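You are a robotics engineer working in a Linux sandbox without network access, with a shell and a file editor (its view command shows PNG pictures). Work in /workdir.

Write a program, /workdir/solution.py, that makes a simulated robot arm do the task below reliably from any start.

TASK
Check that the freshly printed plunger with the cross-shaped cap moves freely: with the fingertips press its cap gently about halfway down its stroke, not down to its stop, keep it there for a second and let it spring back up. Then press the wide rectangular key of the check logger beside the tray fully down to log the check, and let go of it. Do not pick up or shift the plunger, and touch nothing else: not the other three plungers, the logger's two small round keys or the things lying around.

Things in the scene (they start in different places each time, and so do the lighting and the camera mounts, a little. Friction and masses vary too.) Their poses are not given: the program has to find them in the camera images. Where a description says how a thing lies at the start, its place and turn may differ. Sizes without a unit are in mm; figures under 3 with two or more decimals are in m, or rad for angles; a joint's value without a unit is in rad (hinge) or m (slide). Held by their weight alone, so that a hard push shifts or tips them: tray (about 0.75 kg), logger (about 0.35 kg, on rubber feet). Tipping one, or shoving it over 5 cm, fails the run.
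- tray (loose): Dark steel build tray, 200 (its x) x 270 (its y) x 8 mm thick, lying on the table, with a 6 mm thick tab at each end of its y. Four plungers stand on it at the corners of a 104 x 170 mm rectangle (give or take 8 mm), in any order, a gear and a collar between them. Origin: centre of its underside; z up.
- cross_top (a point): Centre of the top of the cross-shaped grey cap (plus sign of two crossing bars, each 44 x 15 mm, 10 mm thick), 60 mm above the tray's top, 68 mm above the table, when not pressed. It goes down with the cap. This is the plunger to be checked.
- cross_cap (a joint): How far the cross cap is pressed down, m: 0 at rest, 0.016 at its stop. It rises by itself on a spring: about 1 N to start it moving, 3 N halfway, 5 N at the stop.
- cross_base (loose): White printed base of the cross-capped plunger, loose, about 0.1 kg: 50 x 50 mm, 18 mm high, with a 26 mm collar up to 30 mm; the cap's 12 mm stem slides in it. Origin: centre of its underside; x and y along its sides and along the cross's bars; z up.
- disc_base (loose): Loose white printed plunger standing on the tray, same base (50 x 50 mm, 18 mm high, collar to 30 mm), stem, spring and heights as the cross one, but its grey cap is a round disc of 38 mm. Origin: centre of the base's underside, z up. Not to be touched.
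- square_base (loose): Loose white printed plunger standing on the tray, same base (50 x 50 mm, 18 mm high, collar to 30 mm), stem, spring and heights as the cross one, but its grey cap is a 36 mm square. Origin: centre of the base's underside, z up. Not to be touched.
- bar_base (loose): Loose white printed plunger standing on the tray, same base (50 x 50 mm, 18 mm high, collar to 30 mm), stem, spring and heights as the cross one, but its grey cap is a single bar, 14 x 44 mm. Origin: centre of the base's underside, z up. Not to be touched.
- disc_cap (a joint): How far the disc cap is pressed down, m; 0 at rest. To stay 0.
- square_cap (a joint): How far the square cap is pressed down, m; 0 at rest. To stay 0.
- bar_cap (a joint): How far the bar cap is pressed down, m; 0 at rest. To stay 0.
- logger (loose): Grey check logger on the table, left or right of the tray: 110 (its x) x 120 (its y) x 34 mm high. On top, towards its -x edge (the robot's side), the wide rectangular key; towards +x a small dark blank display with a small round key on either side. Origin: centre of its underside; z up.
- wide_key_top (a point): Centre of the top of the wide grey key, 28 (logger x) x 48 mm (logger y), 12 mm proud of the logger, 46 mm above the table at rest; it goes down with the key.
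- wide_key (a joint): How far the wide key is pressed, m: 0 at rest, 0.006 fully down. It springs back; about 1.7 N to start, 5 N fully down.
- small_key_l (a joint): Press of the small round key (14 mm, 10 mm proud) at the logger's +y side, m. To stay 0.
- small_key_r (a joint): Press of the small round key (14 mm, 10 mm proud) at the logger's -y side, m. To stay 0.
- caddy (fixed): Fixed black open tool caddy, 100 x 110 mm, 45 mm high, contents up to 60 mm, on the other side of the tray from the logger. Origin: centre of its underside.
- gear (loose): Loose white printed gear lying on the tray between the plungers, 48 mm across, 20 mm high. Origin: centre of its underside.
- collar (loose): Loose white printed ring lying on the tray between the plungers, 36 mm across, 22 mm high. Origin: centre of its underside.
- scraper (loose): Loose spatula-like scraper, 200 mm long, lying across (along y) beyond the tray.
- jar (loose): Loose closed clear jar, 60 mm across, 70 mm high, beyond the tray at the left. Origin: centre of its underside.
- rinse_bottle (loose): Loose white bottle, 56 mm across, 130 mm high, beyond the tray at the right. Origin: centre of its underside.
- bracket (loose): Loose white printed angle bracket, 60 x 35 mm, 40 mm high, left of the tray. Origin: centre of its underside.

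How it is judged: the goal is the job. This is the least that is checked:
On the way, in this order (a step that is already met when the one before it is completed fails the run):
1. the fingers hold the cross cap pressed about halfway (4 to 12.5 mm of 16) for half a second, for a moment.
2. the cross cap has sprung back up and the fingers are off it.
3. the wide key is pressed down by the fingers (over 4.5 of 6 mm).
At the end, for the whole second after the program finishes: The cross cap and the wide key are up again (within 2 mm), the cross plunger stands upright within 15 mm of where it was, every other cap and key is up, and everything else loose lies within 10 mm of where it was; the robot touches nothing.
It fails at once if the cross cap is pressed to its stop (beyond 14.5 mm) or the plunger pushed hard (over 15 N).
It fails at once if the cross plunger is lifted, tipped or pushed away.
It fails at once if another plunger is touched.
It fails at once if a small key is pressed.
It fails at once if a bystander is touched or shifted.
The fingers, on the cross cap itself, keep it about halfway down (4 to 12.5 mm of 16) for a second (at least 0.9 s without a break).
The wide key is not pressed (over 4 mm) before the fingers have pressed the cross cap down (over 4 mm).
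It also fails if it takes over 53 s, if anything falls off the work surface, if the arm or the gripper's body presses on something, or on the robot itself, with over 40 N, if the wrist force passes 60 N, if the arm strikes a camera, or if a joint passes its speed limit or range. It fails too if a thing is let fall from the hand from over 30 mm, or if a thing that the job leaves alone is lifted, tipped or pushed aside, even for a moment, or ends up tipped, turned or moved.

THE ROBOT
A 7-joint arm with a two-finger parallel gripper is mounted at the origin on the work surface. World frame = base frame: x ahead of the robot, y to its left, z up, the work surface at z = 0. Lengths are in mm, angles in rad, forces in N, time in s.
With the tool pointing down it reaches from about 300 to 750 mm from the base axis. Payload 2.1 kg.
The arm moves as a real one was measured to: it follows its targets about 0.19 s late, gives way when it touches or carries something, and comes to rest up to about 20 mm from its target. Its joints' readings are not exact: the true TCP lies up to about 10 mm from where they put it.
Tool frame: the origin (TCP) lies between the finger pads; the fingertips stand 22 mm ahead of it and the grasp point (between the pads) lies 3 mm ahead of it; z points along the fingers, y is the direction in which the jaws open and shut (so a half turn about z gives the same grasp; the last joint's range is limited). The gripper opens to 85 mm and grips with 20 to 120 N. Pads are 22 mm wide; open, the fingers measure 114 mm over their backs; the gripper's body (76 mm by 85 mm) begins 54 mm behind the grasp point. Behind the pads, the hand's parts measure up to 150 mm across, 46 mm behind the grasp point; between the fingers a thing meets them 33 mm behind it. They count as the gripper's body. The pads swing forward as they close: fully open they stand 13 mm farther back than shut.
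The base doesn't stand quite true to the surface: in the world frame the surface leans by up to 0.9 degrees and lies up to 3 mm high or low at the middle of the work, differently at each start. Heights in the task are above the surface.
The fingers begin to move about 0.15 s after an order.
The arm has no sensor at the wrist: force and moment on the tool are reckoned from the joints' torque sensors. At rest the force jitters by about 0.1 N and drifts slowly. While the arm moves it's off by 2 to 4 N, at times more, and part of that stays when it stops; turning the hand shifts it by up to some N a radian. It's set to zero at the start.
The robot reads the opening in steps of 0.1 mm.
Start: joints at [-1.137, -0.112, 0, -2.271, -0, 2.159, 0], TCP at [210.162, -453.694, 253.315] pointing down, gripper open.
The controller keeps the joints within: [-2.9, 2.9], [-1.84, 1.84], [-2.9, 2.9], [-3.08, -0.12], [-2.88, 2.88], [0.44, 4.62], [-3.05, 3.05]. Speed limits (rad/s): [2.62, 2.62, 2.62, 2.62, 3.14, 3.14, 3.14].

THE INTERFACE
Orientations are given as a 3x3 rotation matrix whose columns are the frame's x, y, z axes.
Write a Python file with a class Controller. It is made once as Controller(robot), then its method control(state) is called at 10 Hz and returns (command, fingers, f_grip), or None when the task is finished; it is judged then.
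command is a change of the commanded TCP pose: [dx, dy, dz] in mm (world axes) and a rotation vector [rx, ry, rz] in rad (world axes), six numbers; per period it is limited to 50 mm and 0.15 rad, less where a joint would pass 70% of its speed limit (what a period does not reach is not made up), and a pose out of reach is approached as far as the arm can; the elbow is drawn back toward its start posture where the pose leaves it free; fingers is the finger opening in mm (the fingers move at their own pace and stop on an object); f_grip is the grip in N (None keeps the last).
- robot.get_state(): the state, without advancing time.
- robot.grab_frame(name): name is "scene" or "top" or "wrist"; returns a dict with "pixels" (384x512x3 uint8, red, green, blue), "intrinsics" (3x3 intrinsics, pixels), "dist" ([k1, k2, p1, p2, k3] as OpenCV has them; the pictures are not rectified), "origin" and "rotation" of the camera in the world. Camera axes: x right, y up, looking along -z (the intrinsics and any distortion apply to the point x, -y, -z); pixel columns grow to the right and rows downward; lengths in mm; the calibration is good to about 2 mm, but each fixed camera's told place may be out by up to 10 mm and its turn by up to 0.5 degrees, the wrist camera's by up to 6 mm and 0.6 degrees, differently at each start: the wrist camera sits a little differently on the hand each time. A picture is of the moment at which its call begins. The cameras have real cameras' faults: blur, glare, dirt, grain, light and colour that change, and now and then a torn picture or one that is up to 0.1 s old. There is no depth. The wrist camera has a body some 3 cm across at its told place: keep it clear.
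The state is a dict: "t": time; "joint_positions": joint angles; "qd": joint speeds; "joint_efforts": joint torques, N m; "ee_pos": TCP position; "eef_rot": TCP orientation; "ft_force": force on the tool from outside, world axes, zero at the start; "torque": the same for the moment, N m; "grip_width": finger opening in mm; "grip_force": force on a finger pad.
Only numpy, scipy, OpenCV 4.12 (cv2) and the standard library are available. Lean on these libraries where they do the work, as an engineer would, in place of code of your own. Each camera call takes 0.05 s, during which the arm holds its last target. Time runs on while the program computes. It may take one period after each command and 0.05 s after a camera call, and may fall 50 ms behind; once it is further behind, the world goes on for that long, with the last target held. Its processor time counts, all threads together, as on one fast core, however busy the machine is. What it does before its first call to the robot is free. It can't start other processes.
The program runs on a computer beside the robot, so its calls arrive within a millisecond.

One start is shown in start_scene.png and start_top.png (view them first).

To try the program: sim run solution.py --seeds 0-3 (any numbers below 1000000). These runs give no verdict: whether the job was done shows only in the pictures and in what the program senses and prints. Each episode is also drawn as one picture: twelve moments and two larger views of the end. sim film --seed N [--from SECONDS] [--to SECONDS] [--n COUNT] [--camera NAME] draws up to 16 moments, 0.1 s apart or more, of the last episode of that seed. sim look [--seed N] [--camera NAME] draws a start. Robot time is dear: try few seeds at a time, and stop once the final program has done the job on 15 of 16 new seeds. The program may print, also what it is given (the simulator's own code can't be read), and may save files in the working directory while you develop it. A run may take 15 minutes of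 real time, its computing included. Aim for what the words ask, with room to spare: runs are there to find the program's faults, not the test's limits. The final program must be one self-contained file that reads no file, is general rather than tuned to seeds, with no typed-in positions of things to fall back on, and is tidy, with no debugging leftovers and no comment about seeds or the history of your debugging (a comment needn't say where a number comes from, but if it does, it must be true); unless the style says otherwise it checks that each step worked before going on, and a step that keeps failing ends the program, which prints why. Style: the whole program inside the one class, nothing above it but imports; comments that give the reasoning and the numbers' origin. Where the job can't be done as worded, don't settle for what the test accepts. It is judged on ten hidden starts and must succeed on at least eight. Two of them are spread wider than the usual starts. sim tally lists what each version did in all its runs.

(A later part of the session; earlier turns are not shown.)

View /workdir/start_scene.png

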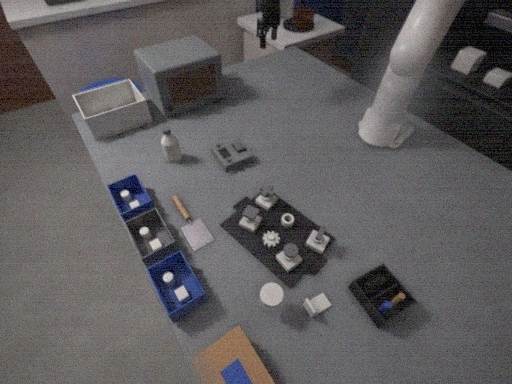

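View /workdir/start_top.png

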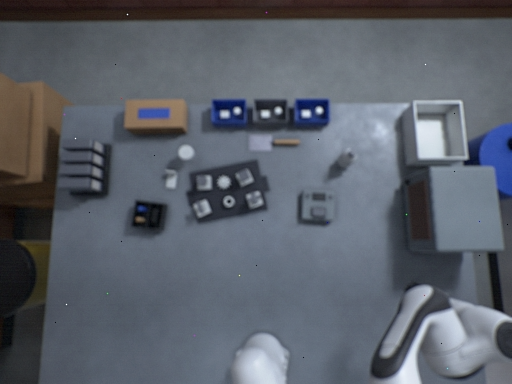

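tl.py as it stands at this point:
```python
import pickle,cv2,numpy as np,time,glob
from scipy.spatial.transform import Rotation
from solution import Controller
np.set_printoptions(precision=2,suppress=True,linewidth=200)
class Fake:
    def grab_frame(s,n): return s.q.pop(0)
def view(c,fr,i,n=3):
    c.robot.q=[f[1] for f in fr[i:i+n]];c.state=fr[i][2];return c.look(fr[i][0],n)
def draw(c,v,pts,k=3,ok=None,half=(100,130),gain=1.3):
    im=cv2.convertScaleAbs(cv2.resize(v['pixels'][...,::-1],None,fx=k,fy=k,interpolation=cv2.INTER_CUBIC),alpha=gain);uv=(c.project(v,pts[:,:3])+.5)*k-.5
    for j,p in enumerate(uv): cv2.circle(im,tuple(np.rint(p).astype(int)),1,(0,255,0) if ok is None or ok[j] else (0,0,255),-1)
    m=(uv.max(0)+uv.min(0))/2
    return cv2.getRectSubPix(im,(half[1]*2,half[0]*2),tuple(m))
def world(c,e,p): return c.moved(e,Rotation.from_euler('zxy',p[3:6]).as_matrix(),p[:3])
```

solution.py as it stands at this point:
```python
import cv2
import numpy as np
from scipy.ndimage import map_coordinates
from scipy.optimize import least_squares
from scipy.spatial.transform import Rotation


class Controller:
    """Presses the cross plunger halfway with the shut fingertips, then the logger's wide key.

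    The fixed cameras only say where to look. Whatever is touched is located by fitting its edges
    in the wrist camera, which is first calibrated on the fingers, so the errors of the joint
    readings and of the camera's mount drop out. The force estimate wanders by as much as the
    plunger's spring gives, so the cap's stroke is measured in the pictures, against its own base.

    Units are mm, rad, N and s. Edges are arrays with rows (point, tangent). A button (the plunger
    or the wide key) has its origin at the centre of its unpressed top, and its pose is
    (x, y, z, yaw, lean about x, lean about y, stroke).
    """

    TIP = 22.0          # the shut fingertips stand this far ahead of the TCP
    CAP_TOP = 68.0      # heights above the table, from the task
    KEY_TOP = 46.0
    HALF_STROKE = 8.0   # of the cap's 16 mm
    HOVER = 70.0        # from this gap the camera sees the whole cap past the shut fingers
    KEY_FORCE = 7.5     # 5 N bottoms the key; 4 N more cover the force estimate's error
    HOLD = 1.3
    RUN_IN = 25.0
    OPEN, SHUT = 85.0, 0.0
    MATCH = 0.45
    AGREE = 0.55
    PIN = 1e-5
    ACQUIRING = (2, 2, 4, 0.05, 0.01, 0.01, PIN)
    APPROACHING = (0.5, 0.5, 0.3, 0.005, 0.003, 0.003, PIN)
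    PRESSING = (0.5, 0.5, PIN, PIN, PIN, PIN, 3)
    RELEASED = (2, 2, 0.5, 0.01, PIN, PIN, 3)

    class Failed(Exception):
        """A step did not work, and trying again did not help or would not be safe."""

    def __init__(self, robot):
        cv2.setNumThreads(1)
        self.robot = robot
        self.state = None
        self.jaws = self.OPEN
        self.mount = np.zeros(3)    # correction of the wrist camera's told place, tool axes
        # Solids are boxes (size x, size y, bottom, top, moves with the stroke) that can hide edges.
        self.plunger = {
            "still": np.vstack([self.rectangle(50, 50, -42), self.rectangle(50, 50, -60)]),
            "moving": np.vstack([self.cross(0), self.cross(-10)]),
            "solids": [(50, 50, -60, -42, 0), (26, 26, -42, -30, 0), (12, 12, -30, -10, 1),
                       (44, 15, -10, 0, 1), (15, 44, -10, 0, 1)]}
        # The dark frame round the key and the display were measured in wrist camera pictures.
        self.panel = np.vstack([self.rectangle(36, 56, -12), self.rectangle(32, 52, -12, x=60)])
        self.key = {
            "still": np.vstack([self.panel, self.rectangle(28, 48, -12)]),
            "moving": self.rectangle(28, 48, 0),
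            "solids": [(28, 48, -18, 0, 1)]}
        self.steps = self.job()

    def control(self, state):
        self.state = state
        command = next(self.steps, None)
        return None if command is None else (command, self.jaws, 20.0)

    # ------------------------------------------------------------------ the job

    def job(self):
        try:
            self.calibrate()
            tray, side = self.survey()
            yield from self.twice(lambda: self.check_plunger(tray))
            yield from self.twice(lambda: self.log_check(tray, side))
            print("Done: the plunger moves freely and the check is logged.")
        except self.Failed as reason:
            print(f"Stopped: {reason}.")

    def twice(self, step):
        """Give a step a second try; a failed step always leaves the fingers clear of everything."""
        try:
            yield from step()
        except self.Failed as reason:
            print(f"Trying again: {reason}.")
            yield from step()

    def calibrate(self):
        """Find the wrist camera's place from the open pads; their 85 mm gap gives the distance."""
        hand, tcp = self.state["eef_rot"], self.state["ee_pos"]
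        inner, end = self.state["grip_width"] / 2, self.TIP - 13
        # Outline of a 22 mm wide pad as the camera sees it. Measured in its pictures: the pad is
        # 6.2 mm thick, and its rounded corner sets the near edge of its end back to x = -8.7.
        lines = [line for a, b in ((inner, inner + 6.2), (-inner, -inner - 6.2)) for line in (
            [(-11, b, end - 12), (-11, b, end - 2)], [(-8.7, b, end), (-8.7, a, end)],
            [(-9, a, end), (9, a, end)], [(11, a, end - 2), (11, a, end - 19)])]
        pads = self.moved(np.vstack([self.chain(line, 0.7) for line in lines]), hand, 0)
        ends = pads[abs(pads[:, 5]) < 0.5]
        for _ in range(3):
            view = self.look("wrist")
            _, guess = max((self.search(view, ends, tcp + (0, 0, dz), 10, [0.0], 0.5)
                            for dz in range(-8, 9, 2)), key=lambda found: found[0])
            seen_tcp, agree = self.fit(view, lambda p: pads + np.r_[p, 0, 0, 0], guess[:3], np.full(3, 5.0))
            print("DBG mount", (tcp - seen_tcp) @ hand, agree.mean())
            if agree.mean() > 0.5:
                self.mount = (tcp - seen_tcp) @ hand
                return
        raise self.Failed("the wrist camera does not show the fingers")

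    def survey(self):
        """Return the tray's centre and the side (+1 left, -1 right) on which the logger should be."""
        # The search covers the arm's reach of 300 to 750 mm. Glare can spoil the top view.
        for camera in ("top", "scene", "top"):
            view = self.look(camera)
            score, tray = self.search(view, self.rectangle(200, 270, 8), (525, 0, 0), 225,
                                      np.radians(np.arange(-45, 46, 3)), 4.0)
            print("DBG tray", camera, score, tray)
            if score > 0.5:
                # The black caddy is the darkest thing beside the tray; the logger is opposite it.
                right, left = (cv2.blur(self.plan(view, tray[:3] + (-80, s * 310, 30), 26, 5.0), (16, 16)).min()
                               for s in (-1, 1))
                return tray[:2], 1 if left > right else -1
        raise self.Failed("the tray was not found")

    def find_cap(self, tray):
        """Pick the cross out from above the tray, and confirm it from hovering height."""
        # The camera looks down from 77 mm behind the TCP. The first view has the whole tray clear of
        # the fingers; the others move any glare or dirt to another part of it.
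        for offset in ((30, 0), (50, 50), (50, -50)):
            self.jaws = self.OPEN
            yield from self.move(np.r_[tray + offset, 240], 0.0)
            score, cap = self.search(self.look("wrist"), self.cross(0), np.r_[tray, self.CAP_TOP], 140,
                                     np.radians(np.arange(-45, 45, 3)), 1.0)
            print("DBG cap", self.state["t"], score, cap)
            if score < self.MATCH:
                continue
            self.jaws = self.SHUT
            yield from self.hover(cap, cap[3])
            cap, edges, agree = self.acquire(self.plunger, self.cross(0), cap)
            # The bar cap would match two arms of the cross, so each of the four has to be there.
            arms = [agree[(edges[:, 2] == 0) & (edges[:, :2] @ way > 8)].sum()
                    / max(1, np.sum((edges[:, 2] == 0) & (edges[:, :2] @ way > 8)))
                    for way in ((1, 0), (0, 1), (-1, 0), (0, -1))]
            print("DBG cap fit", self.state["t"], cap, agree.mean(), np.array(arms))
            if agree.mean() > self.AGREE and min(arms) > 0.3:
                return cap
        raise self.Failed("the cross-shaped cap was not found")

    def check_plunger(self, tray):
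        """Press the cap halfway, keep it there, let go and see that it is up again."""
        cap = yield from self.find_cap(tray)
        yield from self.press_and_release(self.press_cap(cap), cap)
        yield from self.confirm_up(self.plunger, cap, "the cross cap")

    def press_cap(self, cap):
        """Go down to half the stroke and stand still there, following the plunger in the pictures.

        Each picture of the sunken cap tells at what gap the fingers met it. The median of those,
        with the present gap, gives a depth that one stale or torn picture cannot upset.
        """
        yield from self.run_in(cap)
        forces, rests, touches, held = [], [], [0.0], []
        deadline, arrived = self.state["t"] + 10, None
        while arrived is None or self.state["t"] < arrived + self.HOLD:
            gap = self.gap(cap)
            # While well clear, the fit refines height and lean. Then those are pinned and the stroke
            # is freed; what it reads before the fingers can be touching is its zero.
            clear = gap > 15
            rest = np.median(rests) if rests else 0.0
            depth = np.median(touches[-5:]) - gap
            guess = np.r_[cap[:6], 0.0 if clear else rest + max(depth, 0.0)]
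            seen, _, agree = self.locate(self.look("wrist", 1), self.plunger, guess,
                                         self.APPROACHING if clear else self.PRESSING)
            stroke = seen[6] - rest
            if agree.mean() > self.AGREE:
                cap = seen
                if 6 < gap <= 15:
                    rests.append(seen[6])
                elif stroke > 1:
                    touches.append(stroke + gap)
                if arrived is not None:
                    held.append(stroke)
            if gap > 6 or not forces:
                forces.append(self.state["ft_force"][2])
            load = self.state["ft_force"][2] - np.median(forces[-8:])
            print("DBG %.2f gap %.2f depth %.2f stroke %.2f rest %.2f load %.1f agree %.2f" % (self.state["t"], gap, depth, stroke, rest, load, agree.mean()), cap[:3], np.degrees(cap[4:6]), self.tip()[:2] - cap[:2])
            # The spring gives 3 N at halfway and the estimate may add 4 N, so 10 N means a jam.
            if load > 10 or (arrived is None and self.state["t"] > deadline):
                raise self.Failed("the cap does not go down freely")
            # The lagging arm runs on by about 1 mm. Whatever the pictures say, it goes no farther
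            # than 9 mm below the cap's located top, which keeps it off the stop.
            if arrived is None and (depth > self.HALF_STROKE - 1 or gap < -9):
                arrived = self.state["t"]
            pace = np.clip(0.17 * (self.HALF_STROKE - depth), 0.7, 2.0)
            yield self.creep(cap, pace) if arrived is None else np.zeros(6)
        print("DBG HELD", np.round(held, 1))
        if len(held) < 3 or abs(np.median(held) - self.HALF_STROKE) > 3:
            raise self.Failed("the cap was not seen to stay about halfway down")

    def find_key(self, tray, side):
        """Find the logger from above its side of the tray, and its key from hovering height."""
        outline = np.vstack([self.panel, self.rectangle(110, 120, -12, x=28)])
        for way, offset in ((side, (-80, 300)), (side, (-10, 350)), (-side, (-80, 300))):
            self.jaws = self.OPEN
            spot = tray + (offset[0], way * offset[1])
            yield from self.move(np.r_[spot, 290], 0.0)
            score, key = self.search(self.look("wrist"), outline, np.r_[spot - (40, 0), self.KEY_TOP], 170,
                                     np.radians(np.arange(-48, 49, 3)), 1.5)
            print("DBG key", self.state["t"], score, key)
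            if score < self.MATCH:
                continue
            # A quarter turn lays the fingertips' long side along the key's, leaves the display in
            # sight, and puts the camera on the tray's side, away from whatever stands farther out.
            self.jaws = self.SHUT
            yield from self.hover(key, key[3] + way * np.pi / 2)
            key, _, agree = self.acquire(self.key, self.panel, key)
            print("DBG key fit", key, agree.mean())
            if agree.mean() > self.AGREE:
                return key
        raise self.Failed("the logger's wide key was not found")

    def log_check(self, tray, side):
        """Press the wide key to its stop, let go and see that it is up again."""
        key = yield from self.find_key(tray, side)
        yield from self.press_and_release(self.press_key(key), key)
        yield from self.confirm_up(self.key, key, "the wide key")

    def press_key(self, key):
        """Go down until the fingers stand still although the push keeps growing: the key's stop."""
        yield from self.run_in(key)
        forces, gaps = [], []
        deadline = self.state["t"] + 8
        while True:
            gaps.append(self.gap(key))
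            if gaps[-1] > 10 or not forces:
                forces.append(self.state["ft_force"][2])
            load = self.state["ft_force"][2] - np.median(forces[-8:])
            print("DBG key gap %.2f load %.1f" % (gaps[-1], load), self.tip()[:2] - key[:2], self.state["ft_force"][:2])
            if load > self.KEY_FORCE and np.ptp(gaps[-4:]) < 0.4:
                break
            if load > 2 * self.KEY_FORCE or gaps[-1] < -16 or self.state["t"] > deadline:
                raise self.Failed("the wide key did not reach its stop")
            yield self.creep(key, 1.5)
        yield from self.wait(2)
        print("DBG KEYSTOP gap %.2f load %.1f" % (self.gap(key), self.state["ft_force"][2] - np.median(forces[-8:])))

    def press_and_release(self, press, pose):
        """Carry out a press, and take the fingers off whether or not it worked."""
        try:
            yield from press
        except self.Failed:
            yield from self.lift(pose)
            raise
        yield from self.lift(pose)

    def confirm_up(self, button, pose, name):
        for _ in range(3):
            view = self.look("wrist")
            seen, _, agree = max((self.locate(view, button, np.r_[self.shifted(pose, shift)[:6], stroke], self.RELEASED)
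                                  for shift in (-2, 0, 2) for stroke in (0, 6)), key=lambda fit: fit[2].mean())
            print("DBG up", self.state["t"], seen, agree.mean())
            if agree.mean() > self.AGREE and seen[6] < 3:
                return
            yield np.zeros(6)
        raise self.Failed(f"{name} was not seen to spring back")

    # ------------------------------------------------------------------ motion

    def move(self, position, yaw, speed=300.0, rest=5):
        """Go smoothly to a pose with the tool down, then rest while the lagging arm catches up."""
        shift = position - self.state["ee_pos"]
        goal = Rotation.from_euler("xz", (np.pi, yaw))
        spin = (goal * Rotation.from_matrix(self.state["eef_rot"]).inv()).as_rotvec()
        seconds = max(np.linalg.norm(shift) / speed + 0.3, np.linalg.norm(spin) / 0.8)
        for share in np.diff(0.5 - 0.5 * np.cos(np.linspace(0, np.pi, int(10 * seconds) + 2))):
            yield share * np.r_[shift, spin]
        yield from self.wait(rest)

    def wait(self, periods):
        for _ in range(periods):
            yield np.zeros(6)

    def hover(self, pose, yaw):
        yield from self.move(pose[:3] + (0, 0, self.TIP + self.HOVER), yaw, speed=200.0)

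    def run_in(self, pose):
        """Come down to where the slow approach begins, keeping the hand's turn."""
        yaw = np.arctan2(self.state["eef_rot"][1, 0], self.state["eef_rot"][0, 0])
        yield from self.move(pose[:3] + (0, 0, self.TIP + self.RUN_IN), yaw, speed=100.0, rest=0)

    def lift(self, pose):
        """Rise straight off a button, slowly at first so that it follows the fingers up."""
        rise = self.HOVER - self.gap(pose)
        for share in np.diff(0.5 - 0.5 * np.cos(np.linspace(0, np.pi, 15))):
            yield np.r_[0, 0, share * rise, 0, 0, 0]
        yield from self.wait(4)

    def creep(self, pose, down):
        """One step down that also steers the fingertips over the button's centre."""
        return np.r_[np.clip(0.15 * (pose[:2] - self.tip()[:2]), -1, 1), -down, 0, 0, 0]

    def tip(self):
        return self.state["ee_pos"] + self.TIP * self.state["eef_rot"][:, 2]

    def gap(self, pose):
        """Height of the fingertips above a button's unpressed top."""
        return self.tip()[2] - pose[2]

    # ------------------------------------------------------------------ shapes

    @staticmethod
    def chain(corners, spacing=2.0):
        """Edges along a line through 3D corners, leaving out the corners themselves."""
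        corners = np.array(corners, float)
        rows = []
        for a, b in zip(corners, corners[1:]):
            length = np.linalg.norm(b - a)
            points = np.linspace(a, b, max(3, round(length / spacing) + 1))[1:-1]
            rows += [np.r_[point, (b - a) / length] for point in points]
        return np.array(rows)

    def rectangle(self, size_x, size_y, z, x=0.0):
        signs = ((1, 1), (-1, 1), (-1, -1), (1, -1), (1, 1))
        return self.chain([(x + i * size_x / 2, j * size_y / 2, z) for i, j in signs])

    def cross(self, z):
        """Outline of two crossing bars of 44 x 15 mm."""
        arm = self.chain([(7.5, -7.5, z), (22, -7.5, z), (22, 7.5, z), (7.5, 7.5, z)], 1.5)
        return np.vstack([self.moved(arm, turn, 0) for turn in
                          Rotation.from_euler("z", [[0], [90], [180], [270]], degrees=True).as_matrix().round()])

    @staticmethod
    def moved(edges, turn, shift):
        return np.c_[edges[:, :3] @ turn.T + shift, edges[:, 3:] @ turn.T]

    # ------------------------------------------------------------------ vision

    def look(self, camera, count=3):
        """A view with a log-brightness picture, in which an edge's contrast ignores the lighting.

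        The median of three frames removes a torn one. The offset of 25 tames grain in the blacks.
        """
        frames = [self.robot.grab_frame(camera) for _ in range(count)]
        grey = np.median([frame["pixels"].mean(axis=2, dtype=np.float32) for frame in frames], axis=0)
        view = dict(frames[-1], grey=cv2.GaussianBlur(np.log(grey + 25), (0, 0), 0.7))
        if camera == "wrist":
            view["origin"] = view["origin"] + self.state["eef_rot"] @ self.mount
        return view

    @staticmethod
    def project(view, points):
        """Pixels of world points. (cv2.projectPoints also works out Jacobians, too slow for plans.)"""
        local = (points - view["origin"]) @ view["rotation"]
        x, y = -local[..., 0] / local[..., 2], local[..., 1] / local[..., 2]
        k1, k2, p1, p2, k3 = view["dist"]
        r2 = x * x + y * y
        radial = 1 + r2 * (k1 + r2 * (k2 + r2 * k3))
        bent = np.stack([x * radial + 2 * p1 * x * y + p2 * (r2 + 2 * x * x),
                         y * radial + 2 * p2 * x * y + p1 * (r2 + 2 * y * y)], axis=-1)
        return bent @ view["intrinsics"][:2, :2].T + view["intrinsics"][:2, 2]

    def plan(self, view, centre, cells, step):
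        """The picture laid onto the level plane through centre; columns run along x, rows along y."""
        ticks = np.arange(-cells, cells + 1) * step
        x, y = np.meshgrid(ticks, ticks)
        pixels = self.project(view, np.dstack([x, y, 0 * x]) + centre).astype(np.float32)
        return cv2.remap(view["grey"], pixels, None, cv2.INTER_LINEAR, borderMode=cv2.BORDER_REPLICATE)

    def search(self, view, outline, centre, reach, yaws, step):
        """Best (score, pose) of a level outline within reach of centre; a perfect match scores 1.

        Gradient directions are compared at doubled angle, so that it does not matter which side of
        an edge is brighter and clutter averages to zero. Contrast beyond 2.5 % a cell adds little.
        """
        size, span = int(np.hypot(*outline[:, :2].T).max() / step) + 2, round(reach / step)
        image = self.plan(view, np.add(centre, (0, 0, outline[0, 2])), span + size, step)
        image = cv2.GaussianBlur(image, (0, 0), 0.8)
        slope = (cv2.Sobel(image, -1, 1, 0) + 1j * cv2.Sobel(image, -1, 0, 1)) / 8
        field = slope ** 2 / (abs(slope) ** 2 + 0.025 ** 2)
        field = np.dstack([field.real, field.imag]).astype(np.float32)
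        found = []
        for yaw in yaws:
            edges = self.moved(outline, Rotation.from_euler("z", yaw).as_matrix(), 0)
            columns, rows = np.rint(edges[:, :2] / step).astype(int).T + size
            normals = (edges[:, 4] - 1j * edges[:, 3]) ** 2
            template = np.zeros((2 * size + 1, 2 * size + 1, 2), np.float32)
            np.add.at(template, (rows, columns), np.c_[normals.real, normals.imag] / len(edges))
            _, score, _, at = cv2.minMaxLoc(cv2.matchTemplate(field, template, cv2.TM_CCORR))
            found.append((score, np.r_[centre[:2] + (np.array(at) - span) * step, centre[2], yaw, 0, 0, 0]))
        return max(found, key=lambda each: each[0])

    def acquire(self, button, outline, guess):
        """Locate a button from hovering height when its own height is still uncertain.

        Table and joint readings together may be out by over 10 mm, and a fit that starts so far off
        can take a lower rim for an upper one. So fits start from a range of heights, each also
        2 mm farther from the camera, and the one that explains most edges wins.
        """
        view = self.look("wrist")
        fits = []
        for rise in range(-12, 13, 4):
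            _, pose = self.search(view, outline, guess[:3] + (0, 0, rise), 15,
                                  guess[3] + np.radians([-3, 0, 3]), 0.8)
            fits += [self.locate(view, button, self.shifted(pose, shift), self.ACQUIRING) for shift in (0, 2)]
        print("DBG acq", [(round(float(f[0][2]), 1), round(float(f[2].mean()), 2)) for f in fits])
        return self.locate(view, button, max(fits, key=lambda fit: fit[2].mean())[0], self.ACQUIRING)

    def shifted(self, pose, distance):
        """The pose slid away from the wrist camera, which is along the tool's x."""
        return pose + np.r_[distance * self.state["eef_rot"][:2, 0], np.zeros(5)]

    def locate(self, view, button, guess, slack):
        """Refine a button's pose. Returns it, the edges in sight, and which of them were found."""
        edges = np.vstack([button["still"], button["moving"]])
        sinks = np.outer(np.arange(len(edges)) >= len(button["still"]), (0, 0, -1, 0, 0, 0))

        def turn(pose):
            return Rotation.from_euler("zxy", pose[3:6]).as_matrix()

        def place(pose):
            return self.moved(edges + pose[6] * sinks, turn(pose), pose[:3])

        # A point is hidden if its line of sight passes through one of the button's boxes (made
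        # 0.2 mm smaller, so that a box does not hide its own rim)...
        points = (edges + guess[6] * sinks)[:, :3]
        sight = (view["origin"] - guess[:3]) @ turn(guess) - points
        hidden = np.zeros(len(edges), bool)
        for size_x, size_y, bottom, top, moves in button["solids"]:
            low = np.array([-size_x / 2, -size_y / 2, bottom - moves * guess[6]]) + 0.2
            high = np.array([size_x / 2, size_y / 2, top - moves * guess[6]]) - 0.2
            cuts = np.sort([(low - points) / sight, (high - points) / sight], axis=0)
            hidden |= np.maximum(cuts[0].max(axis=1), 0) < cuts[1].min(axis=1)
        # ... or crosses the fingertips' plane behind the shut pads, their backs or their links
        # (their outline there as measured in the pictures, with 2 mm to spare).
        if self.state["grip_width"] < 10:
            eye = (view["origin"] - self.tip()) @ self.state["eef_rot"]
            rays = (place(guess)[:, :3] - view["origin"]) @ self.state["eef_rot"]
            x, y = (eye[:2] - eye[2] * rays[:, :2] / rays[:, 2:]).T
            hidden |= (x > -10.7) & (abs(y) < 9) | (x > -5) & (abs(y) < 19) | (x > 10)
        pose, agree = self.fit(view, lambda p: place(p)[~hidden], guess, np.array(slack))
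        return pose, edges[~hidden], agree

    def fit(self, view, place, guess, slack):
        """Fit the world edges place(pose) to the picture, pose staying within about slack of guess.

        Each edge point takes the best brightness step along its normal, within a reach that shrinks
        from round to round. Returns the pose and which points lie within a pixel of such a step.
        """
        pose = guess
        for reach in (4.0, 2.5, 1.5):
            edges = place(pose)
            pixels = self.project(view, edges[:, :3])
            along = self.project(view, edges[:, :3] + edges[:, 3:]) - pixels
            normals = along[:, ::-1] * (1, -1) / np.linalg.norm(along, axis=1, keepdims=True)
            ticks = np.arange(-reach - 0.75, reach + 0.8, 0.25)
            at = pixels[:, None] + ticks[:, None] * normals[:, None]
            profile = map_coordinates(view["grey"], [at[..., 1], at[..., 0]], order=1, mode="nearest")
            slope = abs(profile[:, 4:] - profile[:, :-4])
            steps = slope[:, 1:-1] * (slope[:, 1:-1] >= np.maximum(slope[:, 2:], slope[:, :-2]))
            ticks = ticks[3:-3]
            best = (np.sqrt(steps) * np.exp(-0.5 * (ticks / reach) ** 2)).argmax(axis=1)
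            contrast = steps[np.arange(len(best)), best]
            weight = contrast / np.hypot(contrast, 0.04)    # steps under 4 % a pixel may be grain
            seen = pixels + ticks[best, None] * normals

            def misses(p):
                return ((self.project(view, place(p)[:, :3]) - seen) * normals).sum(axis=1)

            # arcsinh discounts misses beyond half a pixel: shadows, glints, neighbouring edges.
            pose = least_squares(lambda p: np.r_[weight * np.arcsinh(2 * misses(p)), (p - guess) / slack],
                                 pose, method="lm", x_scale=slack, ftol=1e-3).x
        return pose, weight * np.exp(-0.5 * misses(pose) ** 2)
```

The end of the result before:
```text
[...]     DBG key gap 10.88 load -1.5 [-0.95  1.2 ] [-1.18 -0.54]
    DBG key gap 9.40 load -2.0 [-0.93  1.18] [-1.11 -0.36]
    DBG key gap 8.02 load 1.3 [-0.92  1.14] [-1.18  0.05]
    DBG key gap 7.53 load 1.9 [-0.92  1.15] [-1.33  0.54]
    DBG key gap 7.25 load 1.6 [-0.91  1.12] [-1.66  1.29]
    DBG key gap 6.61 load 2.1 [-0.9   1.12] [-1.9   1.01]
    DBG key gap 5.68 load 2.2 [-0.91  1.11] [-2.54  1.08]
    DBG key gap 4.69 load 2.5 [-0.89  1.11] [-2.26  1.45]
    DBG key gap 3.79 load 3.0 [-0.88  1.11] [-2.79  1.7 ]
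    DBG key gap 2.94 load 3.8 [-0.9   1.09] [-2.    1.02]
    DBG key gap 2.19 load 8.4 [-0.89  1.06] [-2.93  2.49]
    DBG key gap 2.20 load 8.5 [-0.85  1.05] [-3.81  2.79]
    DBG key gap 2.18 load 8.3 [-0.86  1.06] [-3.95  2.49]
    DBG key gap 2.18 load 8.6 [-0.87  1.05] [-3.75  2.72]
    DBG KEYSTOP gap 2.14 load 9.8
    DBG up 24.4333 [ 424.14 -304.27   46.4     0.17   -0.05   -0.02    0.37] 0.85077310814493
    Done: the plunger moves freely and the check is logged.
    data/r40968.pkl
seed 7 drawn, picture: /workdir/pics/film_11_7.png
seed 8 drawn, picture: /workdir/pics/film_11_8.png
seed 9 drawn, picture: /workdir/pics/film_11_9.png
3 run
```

```bash
cd /workdir; cat > t6.py <<'E'
from tl import *
for p,t0 in (('r26896',11.4),('r68161',11.2),('r40968',11.4)):
    fr,log=pickle.load(open(f'data/{p}.pkl','rb'));L=[l for l in log if t0<l[0]['t']<t0+2.1];s0=L[0][0]
    tip=lambda s:s['ee_pos']+22*s['eef_rot'][:,2]
    print(p,s0['joint_positions'])
    for s,o in L: print('%.2f'%s['t'],o[0][:3],tip(s)-tip(s0),s['ft_force']-s0['ft_force'],1000*(s['joint_positions']-s0['joint_positions']))
F=1e-5
for p,m,g in (('r68161',[-.58,-2.57,1.79],[381.16,-350.11,43.95,-.13,0,0,0]),('r40968',[.89,2.03,1.81],[421.89,-303.26,45.39,.15,0,0,0])):
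    fr,log=pickle.load(open(f'data/{p}.pkl','rb'));c=Controller(Fake());c.mount=np.array(m);v=view(c,fr,len(fr)-6)
    g=np.array(g);ray=g[:3]-v['origin'];g[:3]+=ray*(8.2-1.3)/ray[2]
    def rect(sx,sy,z,x=0): 
        e=c.rectangle(30,50,z);e[:,0]*=sx/30;e[:,1]*=sy/50;e[:,0]+=x;return e
    def place(p): return world(c,np.vstack([rect(p[3],p[4],-12),rect(p[5],p[6],-12,p[7])]),np.r_[p[:2],g[2],p[2],0,0])
    pose,ag=c.fit(v,place,np.r_[g[:2],g[3],34.7,54,31,50,58],np.r_[3,3,.05,[2]*5]);print(pose,ag.mean())
E
python3 t6.py; sim film --seed 7 --from 11.4 --to 12.9 --n 16 --camera wrist
```

```text
r26896 [-0.02  0.31  0.04 -2.2  -0.02  2.52  0.75]
11.53 [0. 0. 0.] [0. 0. 0.] [0. 0. 0.] [0. 0. 0. 0. 0. 0. 0.]
11.68 [0.   0.   0.94] [ 0.   -0.   -0.01] [ 0.14 -0.3   0.1 ] [ 0.73  0.01 -0.73 -0.01  0.35  0.03 -0.01]
11.78 [0.   0.   2.77] [ 0.01  0.01 -0.  ] [ 0.19 -0.14  0.16] [ 1.23  0.   -1.2   0.01  0.57  0.03 -0.01]
11.88 [0.   0.   4.47] [-0.   -0.02 -0.01] [ 0.06 -0.16 -0.04] [ 1.79 -0.01 -1.79 -0.    0.86  0.02  0.02]
11.97 [0.   0.   5.94] [0.18 0.   0.12] [ 0.4  -0.09 -0.63] [ 2.36 -0.02 -2.32  0.33  1.17  0.03  0.01]
12.07 [0.   0.   7.11] [1.23 0.08 0.86] [-0.31 -1.62  0.05] [ 2.93 -0.   -2.78  2.27  1.58  0.02  0.02]
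12.18 [0.   0.   7.93] [3.32 0.18 2.48] [-0.22 -1.72 -0.64] [ 3.46 -0.35 -3.19  6.    2.02  0.01 -0.01]
12.28 [0.   0.   8.34] [5.85 0.26 5.55] [ 1.12 -1.15 -1.45] [ 4.   -3.61 -3.62  9.24  2.5  -0.24 -0.01]
12.38 [0.   0.   8.34] [ 7.34  0.27 10.13] [-1.12 -0.86 -1.95] [  4.51 -10.91  -4.02  12.03   3.01  -7.03  -0.  ]
12.47 [0.   0.   7.93] [ 8.14  0.24 16.21] [-0.17 -1.36 -3.12] [  5.04 -21.52  -4.41  15.39   3.53 -20.21   0.01]
12.57 [0.   0.   7.11] [ 8.7  0.2 23.9] [-0.44  0.98 -2.84] [  5.59 -35.35  -4.78  19.11   4.04 -37.49   0.  ]
12.68 [0.   0.   5.94] [ 9.11  0.13 32.52] [ 1.48  0.88 -2.01] [  6.14 -51.12  -5.17  22.74   4.6  -56.33   0.01]
12.78 [0.   0.   4.47] [ 9.27  0.06 41.05] [ 0.59 -0.35 -2.42] [  6.7  -66.94  -5.58  25.89   5.11 -74.65   0.01]
12.88 [0.   0.   2.77] [ 9.2   0.03 48.65] [ 1.28  0.74 -2.27] [  7.27 -81.2   -5.99  28.43   5.59 -90.9   -0.  ]
12.97 [0.   0.   0.94] [ 9.   0.  54.8] [-0.97 -0.01 -2.12] [   7.82  -92.88   -6.42   30.3     6.   -104.07    0.03]
13.07 [0. 0. 0.] [ 8.75 -0.02 59.24] [ 0.53 -0.29 -1.82] [   8.38 -101.42   -6.88   31.48    6.31 -113.5    -0.  ]
13.18 [0. 0. 0.] [ 8.5  -0.02 61.84] [ 1.1  -0.87 -1.31] [   8.9  -106.65   -7.35   31.83    6.55 -118.89   -0.03]
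13.28 [0. 0. 0.] [ 8.31 -0.02 62.74] [ 0.62 -1.36 -2.04] [   9.4  -108.61   -7.82   31.82    6.71 -121.02    0.01]
13.38 [0. 0. 0.] [ 8.16 -0.03 62.72] [ 0.72 -1.12 -2.16] [   9.88 -108.68   -8.3    31.8     6.81 -121.58    0.02]
13.47 [0. 0. 0.] [ 8.11 -0.05 62.7 ] [ 0.92 -1.07 -2.1 ] [  10.31 -108.69   -8.76   31.81    6.9  -121.76   -0.01]
r68161 [-0.15  0.39  0.04 -2.08 -0.05  2.47 -0.02]
11.32 [0. 0. 0.] [0. 0. 0.] [0. 0. 0.] [0. 0. 0. 0. 0. 0. 0.]
11.47 [0.   0.   0.96] [-0.01  0.   -0.01] [-0.18  0.11 -0.05] [ 0.98  0.   -0.99 -0.01  0.65  0.02 -0.44]
11.57 [0.   0.   2.83] [-0.01  0.   -0.02] [-0.05 -0.05 -0.06] [ 1.66  0.   -1.68 -0.01  1.06  0.02 -0.76]
11.67 [0.   0.   4.56] [-0.01  0.01 -0.02] [ 0.11 -0.02 -0.21] [ 2.44  0.02 -2.47  0.01  1.63  0.02 -1.12]
11.77 [0.   0.   6.06] [-0.02  0.   -0.04] [-0.03 -0.11 -0.06] [ 3.21  0.02 -3.29  0.    2.24  0.01 -1.58]
11.87 [0.   0.   7.25] [ 0.02 -0.    0.06] [-0.1  -0.32 -0.54] [ 3.88 -0.15 -4.01 -0.    2.93  0.02 -2.12]
11.97 [0.   0.   8.08] [0.62 0.11 1.34] [ 0.49 -0.14 -1.32] [ 4.5  -2.34 -4.46  0.    4.05  0.02 -2.78]
12.07 [0.   0.   8.51] [2.25 0.37 4.89] [-0.68 -0.45 -2.35] [ 5.35 -8.38 -4.67 -0.01  5.36  0.02 -3.32]
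12.17 [0.   0.   8.51] [ 3.74  0.6  10.12] [ 0.78  0.33 -3.75] [  6.26 -17.79  -4.92  -0.01   6.63  -3.54  -3.81]
12.27 [0.   0.   8.08] [ 4.06  0.84 16.32] [ 1.04  0.91 -3.17] [  7.13 -29.74  -5.18   0.15   7.84 -13.66  -4.33]
12.37 [0.   0.   7.25] [ 4.07  0.88 23.97] [ 0.94  0.31 -2.12] [  7.86 -44.17  -5.54   1.44   8.87 -28.85  -4.97]
12.47 [0.   0.   6.06] [ 4.15  0.76 32.6 ] [ 2.22  0.95 -3.56] [  8.44 -59.83  -5.97   3.86   9.89 -46.37  -5.74]
12.57 [0.   0.   4.56] [ 4.2   0.62 41.25] [ 2.27  0.54 -3.72] [  8.99 -75.27  -6.42   6.63  10.9  -63.91  -6.56]
12.67 [0.   0.   2.83] [ 4.12  0.54 49.01] [ 1.33  1.09 -2.76] [  9.53 -89.11  -6.84   9.12  11.79 -79.68  -7.28]
12.77 [0.   0.   0.96] [ 3.94  0.54 55.3 ] [ 2.04  1.49 -4.34] [  10.14 -100.37   -7.28   11.07   12.56  -92.5    -7.85]
12.87 [0. 0. 0.] [ 3.7   0.55 59.81] [-0.07  0.85 -4.15] [  10.75 -108.57   -7.8    12.29   13.14 -101.69   -8.29]
12.97 [0. 0. 0.] [ 3.46  0.61 62.43] [ 1.66  1.3  -4.24] [  11.35 -113.54   -8.28   12.7    13.59 -106.94   -8.62]
13.07 [0. 0. 0.] [ 3.28  0.65 63.31] [ 1.76  0.97 -4.91] [  11.91 -115.38   -8.8    12.67   13.86 -108.91   -8.82]
13.17 [0. 0. 0.] [ 3.14  0.64 63.29] [ 1.66  1.27 -4.96] [  12.44 -115.43   -9.37   12.68   14.03 -109.46   -8.98]
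13.27 [-2.11 -3.21  2.03] [ 3.08  0.61 63.27] [ 1.99  1.25 -5.5 ] [  12.9  -115.42   -9.9    12.69   14.21 -109.65   -9.13]
r40968 [ 0.14  0.54  0.05 -1.83 -0.05  2.37 -0.3 ]
11.51 [0. 0. 0.] [0. 0. 0.] [0. 0. 0.] [0. 0. 0. 0. 0. 0. 0.]
11.66 [0.   0.   0.96] [-0.   -0.02 -0.03] [-0.09 -0.17 -0.1 ] [ 1.34  0.02 -1.48  0.01  1.09  0.04 -0.73]
11.76 [0.   0.   2.83] [-0.01 -0.01 -0.04] [-0.18 -0.21 -0.26] [ 2.24  0.01 -2.46 -0.    1.86  0.07 -1.2 ]
11.86 [0.   0.   4.56] [-0.01 -0.   -0.04] [-0.16 -0.27 -0.24] [ 3.3  -0.01 -3.63 -0.    2.85  0.09 -1.84]
11.96 [0.   0.   6.06] [-0.02 -0.01 -0.07] [ 0.05 -0.41 -0.26] [ 4.33  0.01 -4.78 -0.    3.81  0.11 -2.47]
12.06 [0.   0.   7.26] [0.03 0.01 0.05] [-0.22 -0.62 -0.85] [ 5.25 -0.19 -5.8   0.01  4.79  0.1  -3.17]
12.16 [0.   0.   8.09] [0.58 0.2  1.46] [ 0.19  0.52 -0.77] [ 6.09 -2.39 -6.67  0.    6.    0.1  -3.92]
12.26 [0.   0.   8.52] [2.03 0.66 5.18] [ 1.24 -0.44 -3.46] [ 7.03 -8.14 -7.45 -0.01  7.34  0.1  -4.59]
12.36 [0.   0.   8.52] [ 3.85  1.21 10.56] [ 0.77  0.47 -2.73] [  8.   -16.58  -8.19  -0.     8.73  -1.    -5.28]
12.46 [0.   0.   8.09] [ 4.5   1.48 16.74] [ 0.07 -0.36 -2.3 ] [  8.93 -27.02  -8.89   0.18  10.1   -8.41  -5.95]
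12.56 [0.   0.   7.26] [ 4.61  1.48 24.27] [ 3.15  0.2  -3.69] [  9.8  -39.6   -9.63   1.45  11.33 -21.41  -6.63]
12.66 [0.   0.   6.06] [ 4.73  1.42 32.84] [-0.06 -0.24 -2.99] [ 10.6  -53.41 -10.37   3.85  12.52 -37.08  -7.34]
12.76 [0.   0.   4.56] [ 4.81  1.37 41.53] [ 0.49  0.01 -3.1 ] [ 11.36 -67.17 -11.07   6.62  13.75 -52.97  -8.07]
12.86 [0.   0.   2.83] [ 4.73  1.3  49.29] [ 2.07 -0.38 -3.87] [ 12.13 -79.47 -11.8    9.14  14.84 -67.37  -8.71]
12.96 [0.   0.   0.96] [ 4.57  1.23 55.59] [ 1.25  0.06 -2.03] [ 12.91 -89.47 -12.56  11.15  15.78 -79.11  -9.29]
13.06 [0. 0. 0.] [ 4.36  1.21 60.09] [ 1.37  0.2  -3.22] [ 13.73 -96.69 -13.32  12.47  16.58 -87.52  -9.77]
13.16 [0. 0. 0.] [ 4.14  1.19 62.62] [ 0.98 -0.31 -3.49] [  14.53 -100.94  -14.11   12.95   17.25  -92.24  -10.17]
13.26 [0. 0. 0.] [ 3.97  1.15 63.42] [ 0.69 -1.6  -4.47] [  15.28 -102.42  -14.93   12.95   17.74  -93.94  -10.5 ]
13.36 [0. 0. 0.] [ 3.84  1.12 63.39] [ 0.03 -1.22 -4.36] [  16.06 -102.44  -15.77   12.97   18.12  -94.47  -10.79]
13.46 [-0.91 -2.97  1.07] [ 3.79  1.07 63.35] [-0.   -1.19 -4.44] [  16.72 -102.44  -16.56   12.95   18.53  -94.65  -11.06]
[ 381.24 -348.89   -0.13   34.28   55.42   31.08   51.55   58.71] 0.9099035410432288
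[ 421.4  -302.01    0.16   34.49   55.27   30.88   51.46   58.53] 0.9308323584950348
picture: /workdir/pics/part_0_7.png
```

```bash
cd /workdir; sed -i 's/self.rectangle(36, 56, -12), self.rectangle(32, 52, -12, x=60)/self.rectangle(34.5, 55, -12), self.rectangle(31, 51.5, -12, x=58.5)/' solution.py
cat > p3.py <<'E'

    def job(self):
        self.calibrate(); tray,side=self.survey()
        cap=yield from self.find_cap(tray)
        self.HOLD=.6
        for up,back in ((50,0),(50,6),(49,10),(25,6)):
            yield from self.press_cap(cap)
            t0=self.tip(); r=t0[:2]/np.linalg.norm(t0[:2]); print('EXP',up,back,'before',self.last[:3])
            for i in range(10):
                yield np.r_[-back*r*(i==0),np.clip(80-up*i,0,up),0,0,0]
                if i<6: print('EXP   ',self.tip()-t0)
            cap,_,ag=self.acquire(self.plunger,self.cross(0),cap); print('EXP after',cap,ag.mean())
E
sed 's/^        print("DBG HELD"/        self.last=cap;print("DBG HELD"/' solution.py | cat - p3.py rec.py > dev.py; sim run dev.py --seeds 7 > o.txt; grep -v "DBG [0-9a]" o.txt
```

```text
seed 7: stopped at 31.02 s: the program stopped with an error, or used up its computing time (31.02 s, 1.07 s of it while the program computed)
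  peaks (forces smoothed over 0.04 s; joint_speed as a share of its limit): {'wrist_N': 3.03, 'joint_speed': 0.27}
  printed:
    DBG mount [ 0.92 -1.95  2.09] 0.916467554716845
    DBG tray top 0.7392006516456604 [605.    72.     0.    -0.16   0.     0.     0.  ]
    DBG cap 3.45 0.6042491793632507 [560.     7.    68.    -0.73   0.     0.     0.  ]
    DBG cap fit 5.3833 [560.05   7.02  71.37  -0.78   0.    -0.02  -0.  ] 0.8721535264075498 [0.93 0.91 0.72 0.89]
    DBG HELD [7.6 7.8 7.8]
    EXP 50 0 before [559.66   9.14  72.25]
    EXP    [0.23 0.   0.18]
    EXP    [ 3.64 -0.01  7.44]
    EXP    [ 8.41 -0.31 29.38]
    EXP    [12.52 -0.4  55.4 ]
    EXP    [12.73 -0.17 71.43]
    EXP    [12.17  0.12 76.54]
    EXP after [565.08   7.72  72.43  -0.78   0.    -0.02  -0.  ] 0.8960667957944596
    DBG HELD [7.6 7.9 7.9]
    EXP 50 6 before [566.38   9.16  72.18]
    EXP    [ 0.23 -0.    0.18]
    EXP    [ 2.91 -0.09  7.3 ]
    EXP    [ 5.78 -0.48 28.96]
    EXP    [ 8.59 -0.67 54.86]
    EXP    [ 8.51 -0.53 71.13]
    EXP    [ 8.01 -0.26 76.4 ]
    EXP after [570.86   7.52  72.4   -0.78   0.    -0.02  -0.  ] 0.8880109896719682
    DBG HELD [7.5 7.7 7.7]
    EXP 49 10 before [572.27   9.3   72.35]
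    EXP    [0.19 0.01 0.16]
    EXP    [ 2.03 -0.06  7.01]
    EXP    [ 3.34 -0.3  28.49]
    EXP    [ 5.18 -0.53 54.72]
    EXP    [ 4.94 -0.49 71.56]
    EXP    [ 4.48 -0.32 77.15]
    EXP after [575.78   7.62  71.79  -0.77   0.    -0.02  -0.  ] 0.9029004444044674
    DBG HELD [7.8 8.1 8. ]
    EXP 25 6 before [577.35   9.76  72.44]
    EXP    [ 0.1  -0.03  0.08]
    EXP    [1.95 0.05 2.87]
    EXP   Traceback (most recent call last):
      File "/workdir/dev.py", line 502, in control
        pickle.dump((s.spy.frames,s.log),open(name,'wb')); print(name); return None
        ~~~~~~~~~~~^^^^^^^^^^^^^^^^^^^^^^^^^^^^^^^^^^^^^^
    OSError: [Errno 27] File too large
     [ 3.84 -0.02 13.77]
    EXP    [ 5.71 -0.17 33.43]
    EXP    [ 7.43 -0.3  55.38]
    EXP    [ 7.27 -0.29 69.71]
    EXP after [581.93   8.31  72.43  -0.76   0.    -0.02  -0.  ] 0.8944002025930335
seed 7 drawn, picture: /workdir/pics/film_12_7.png
1 run
```

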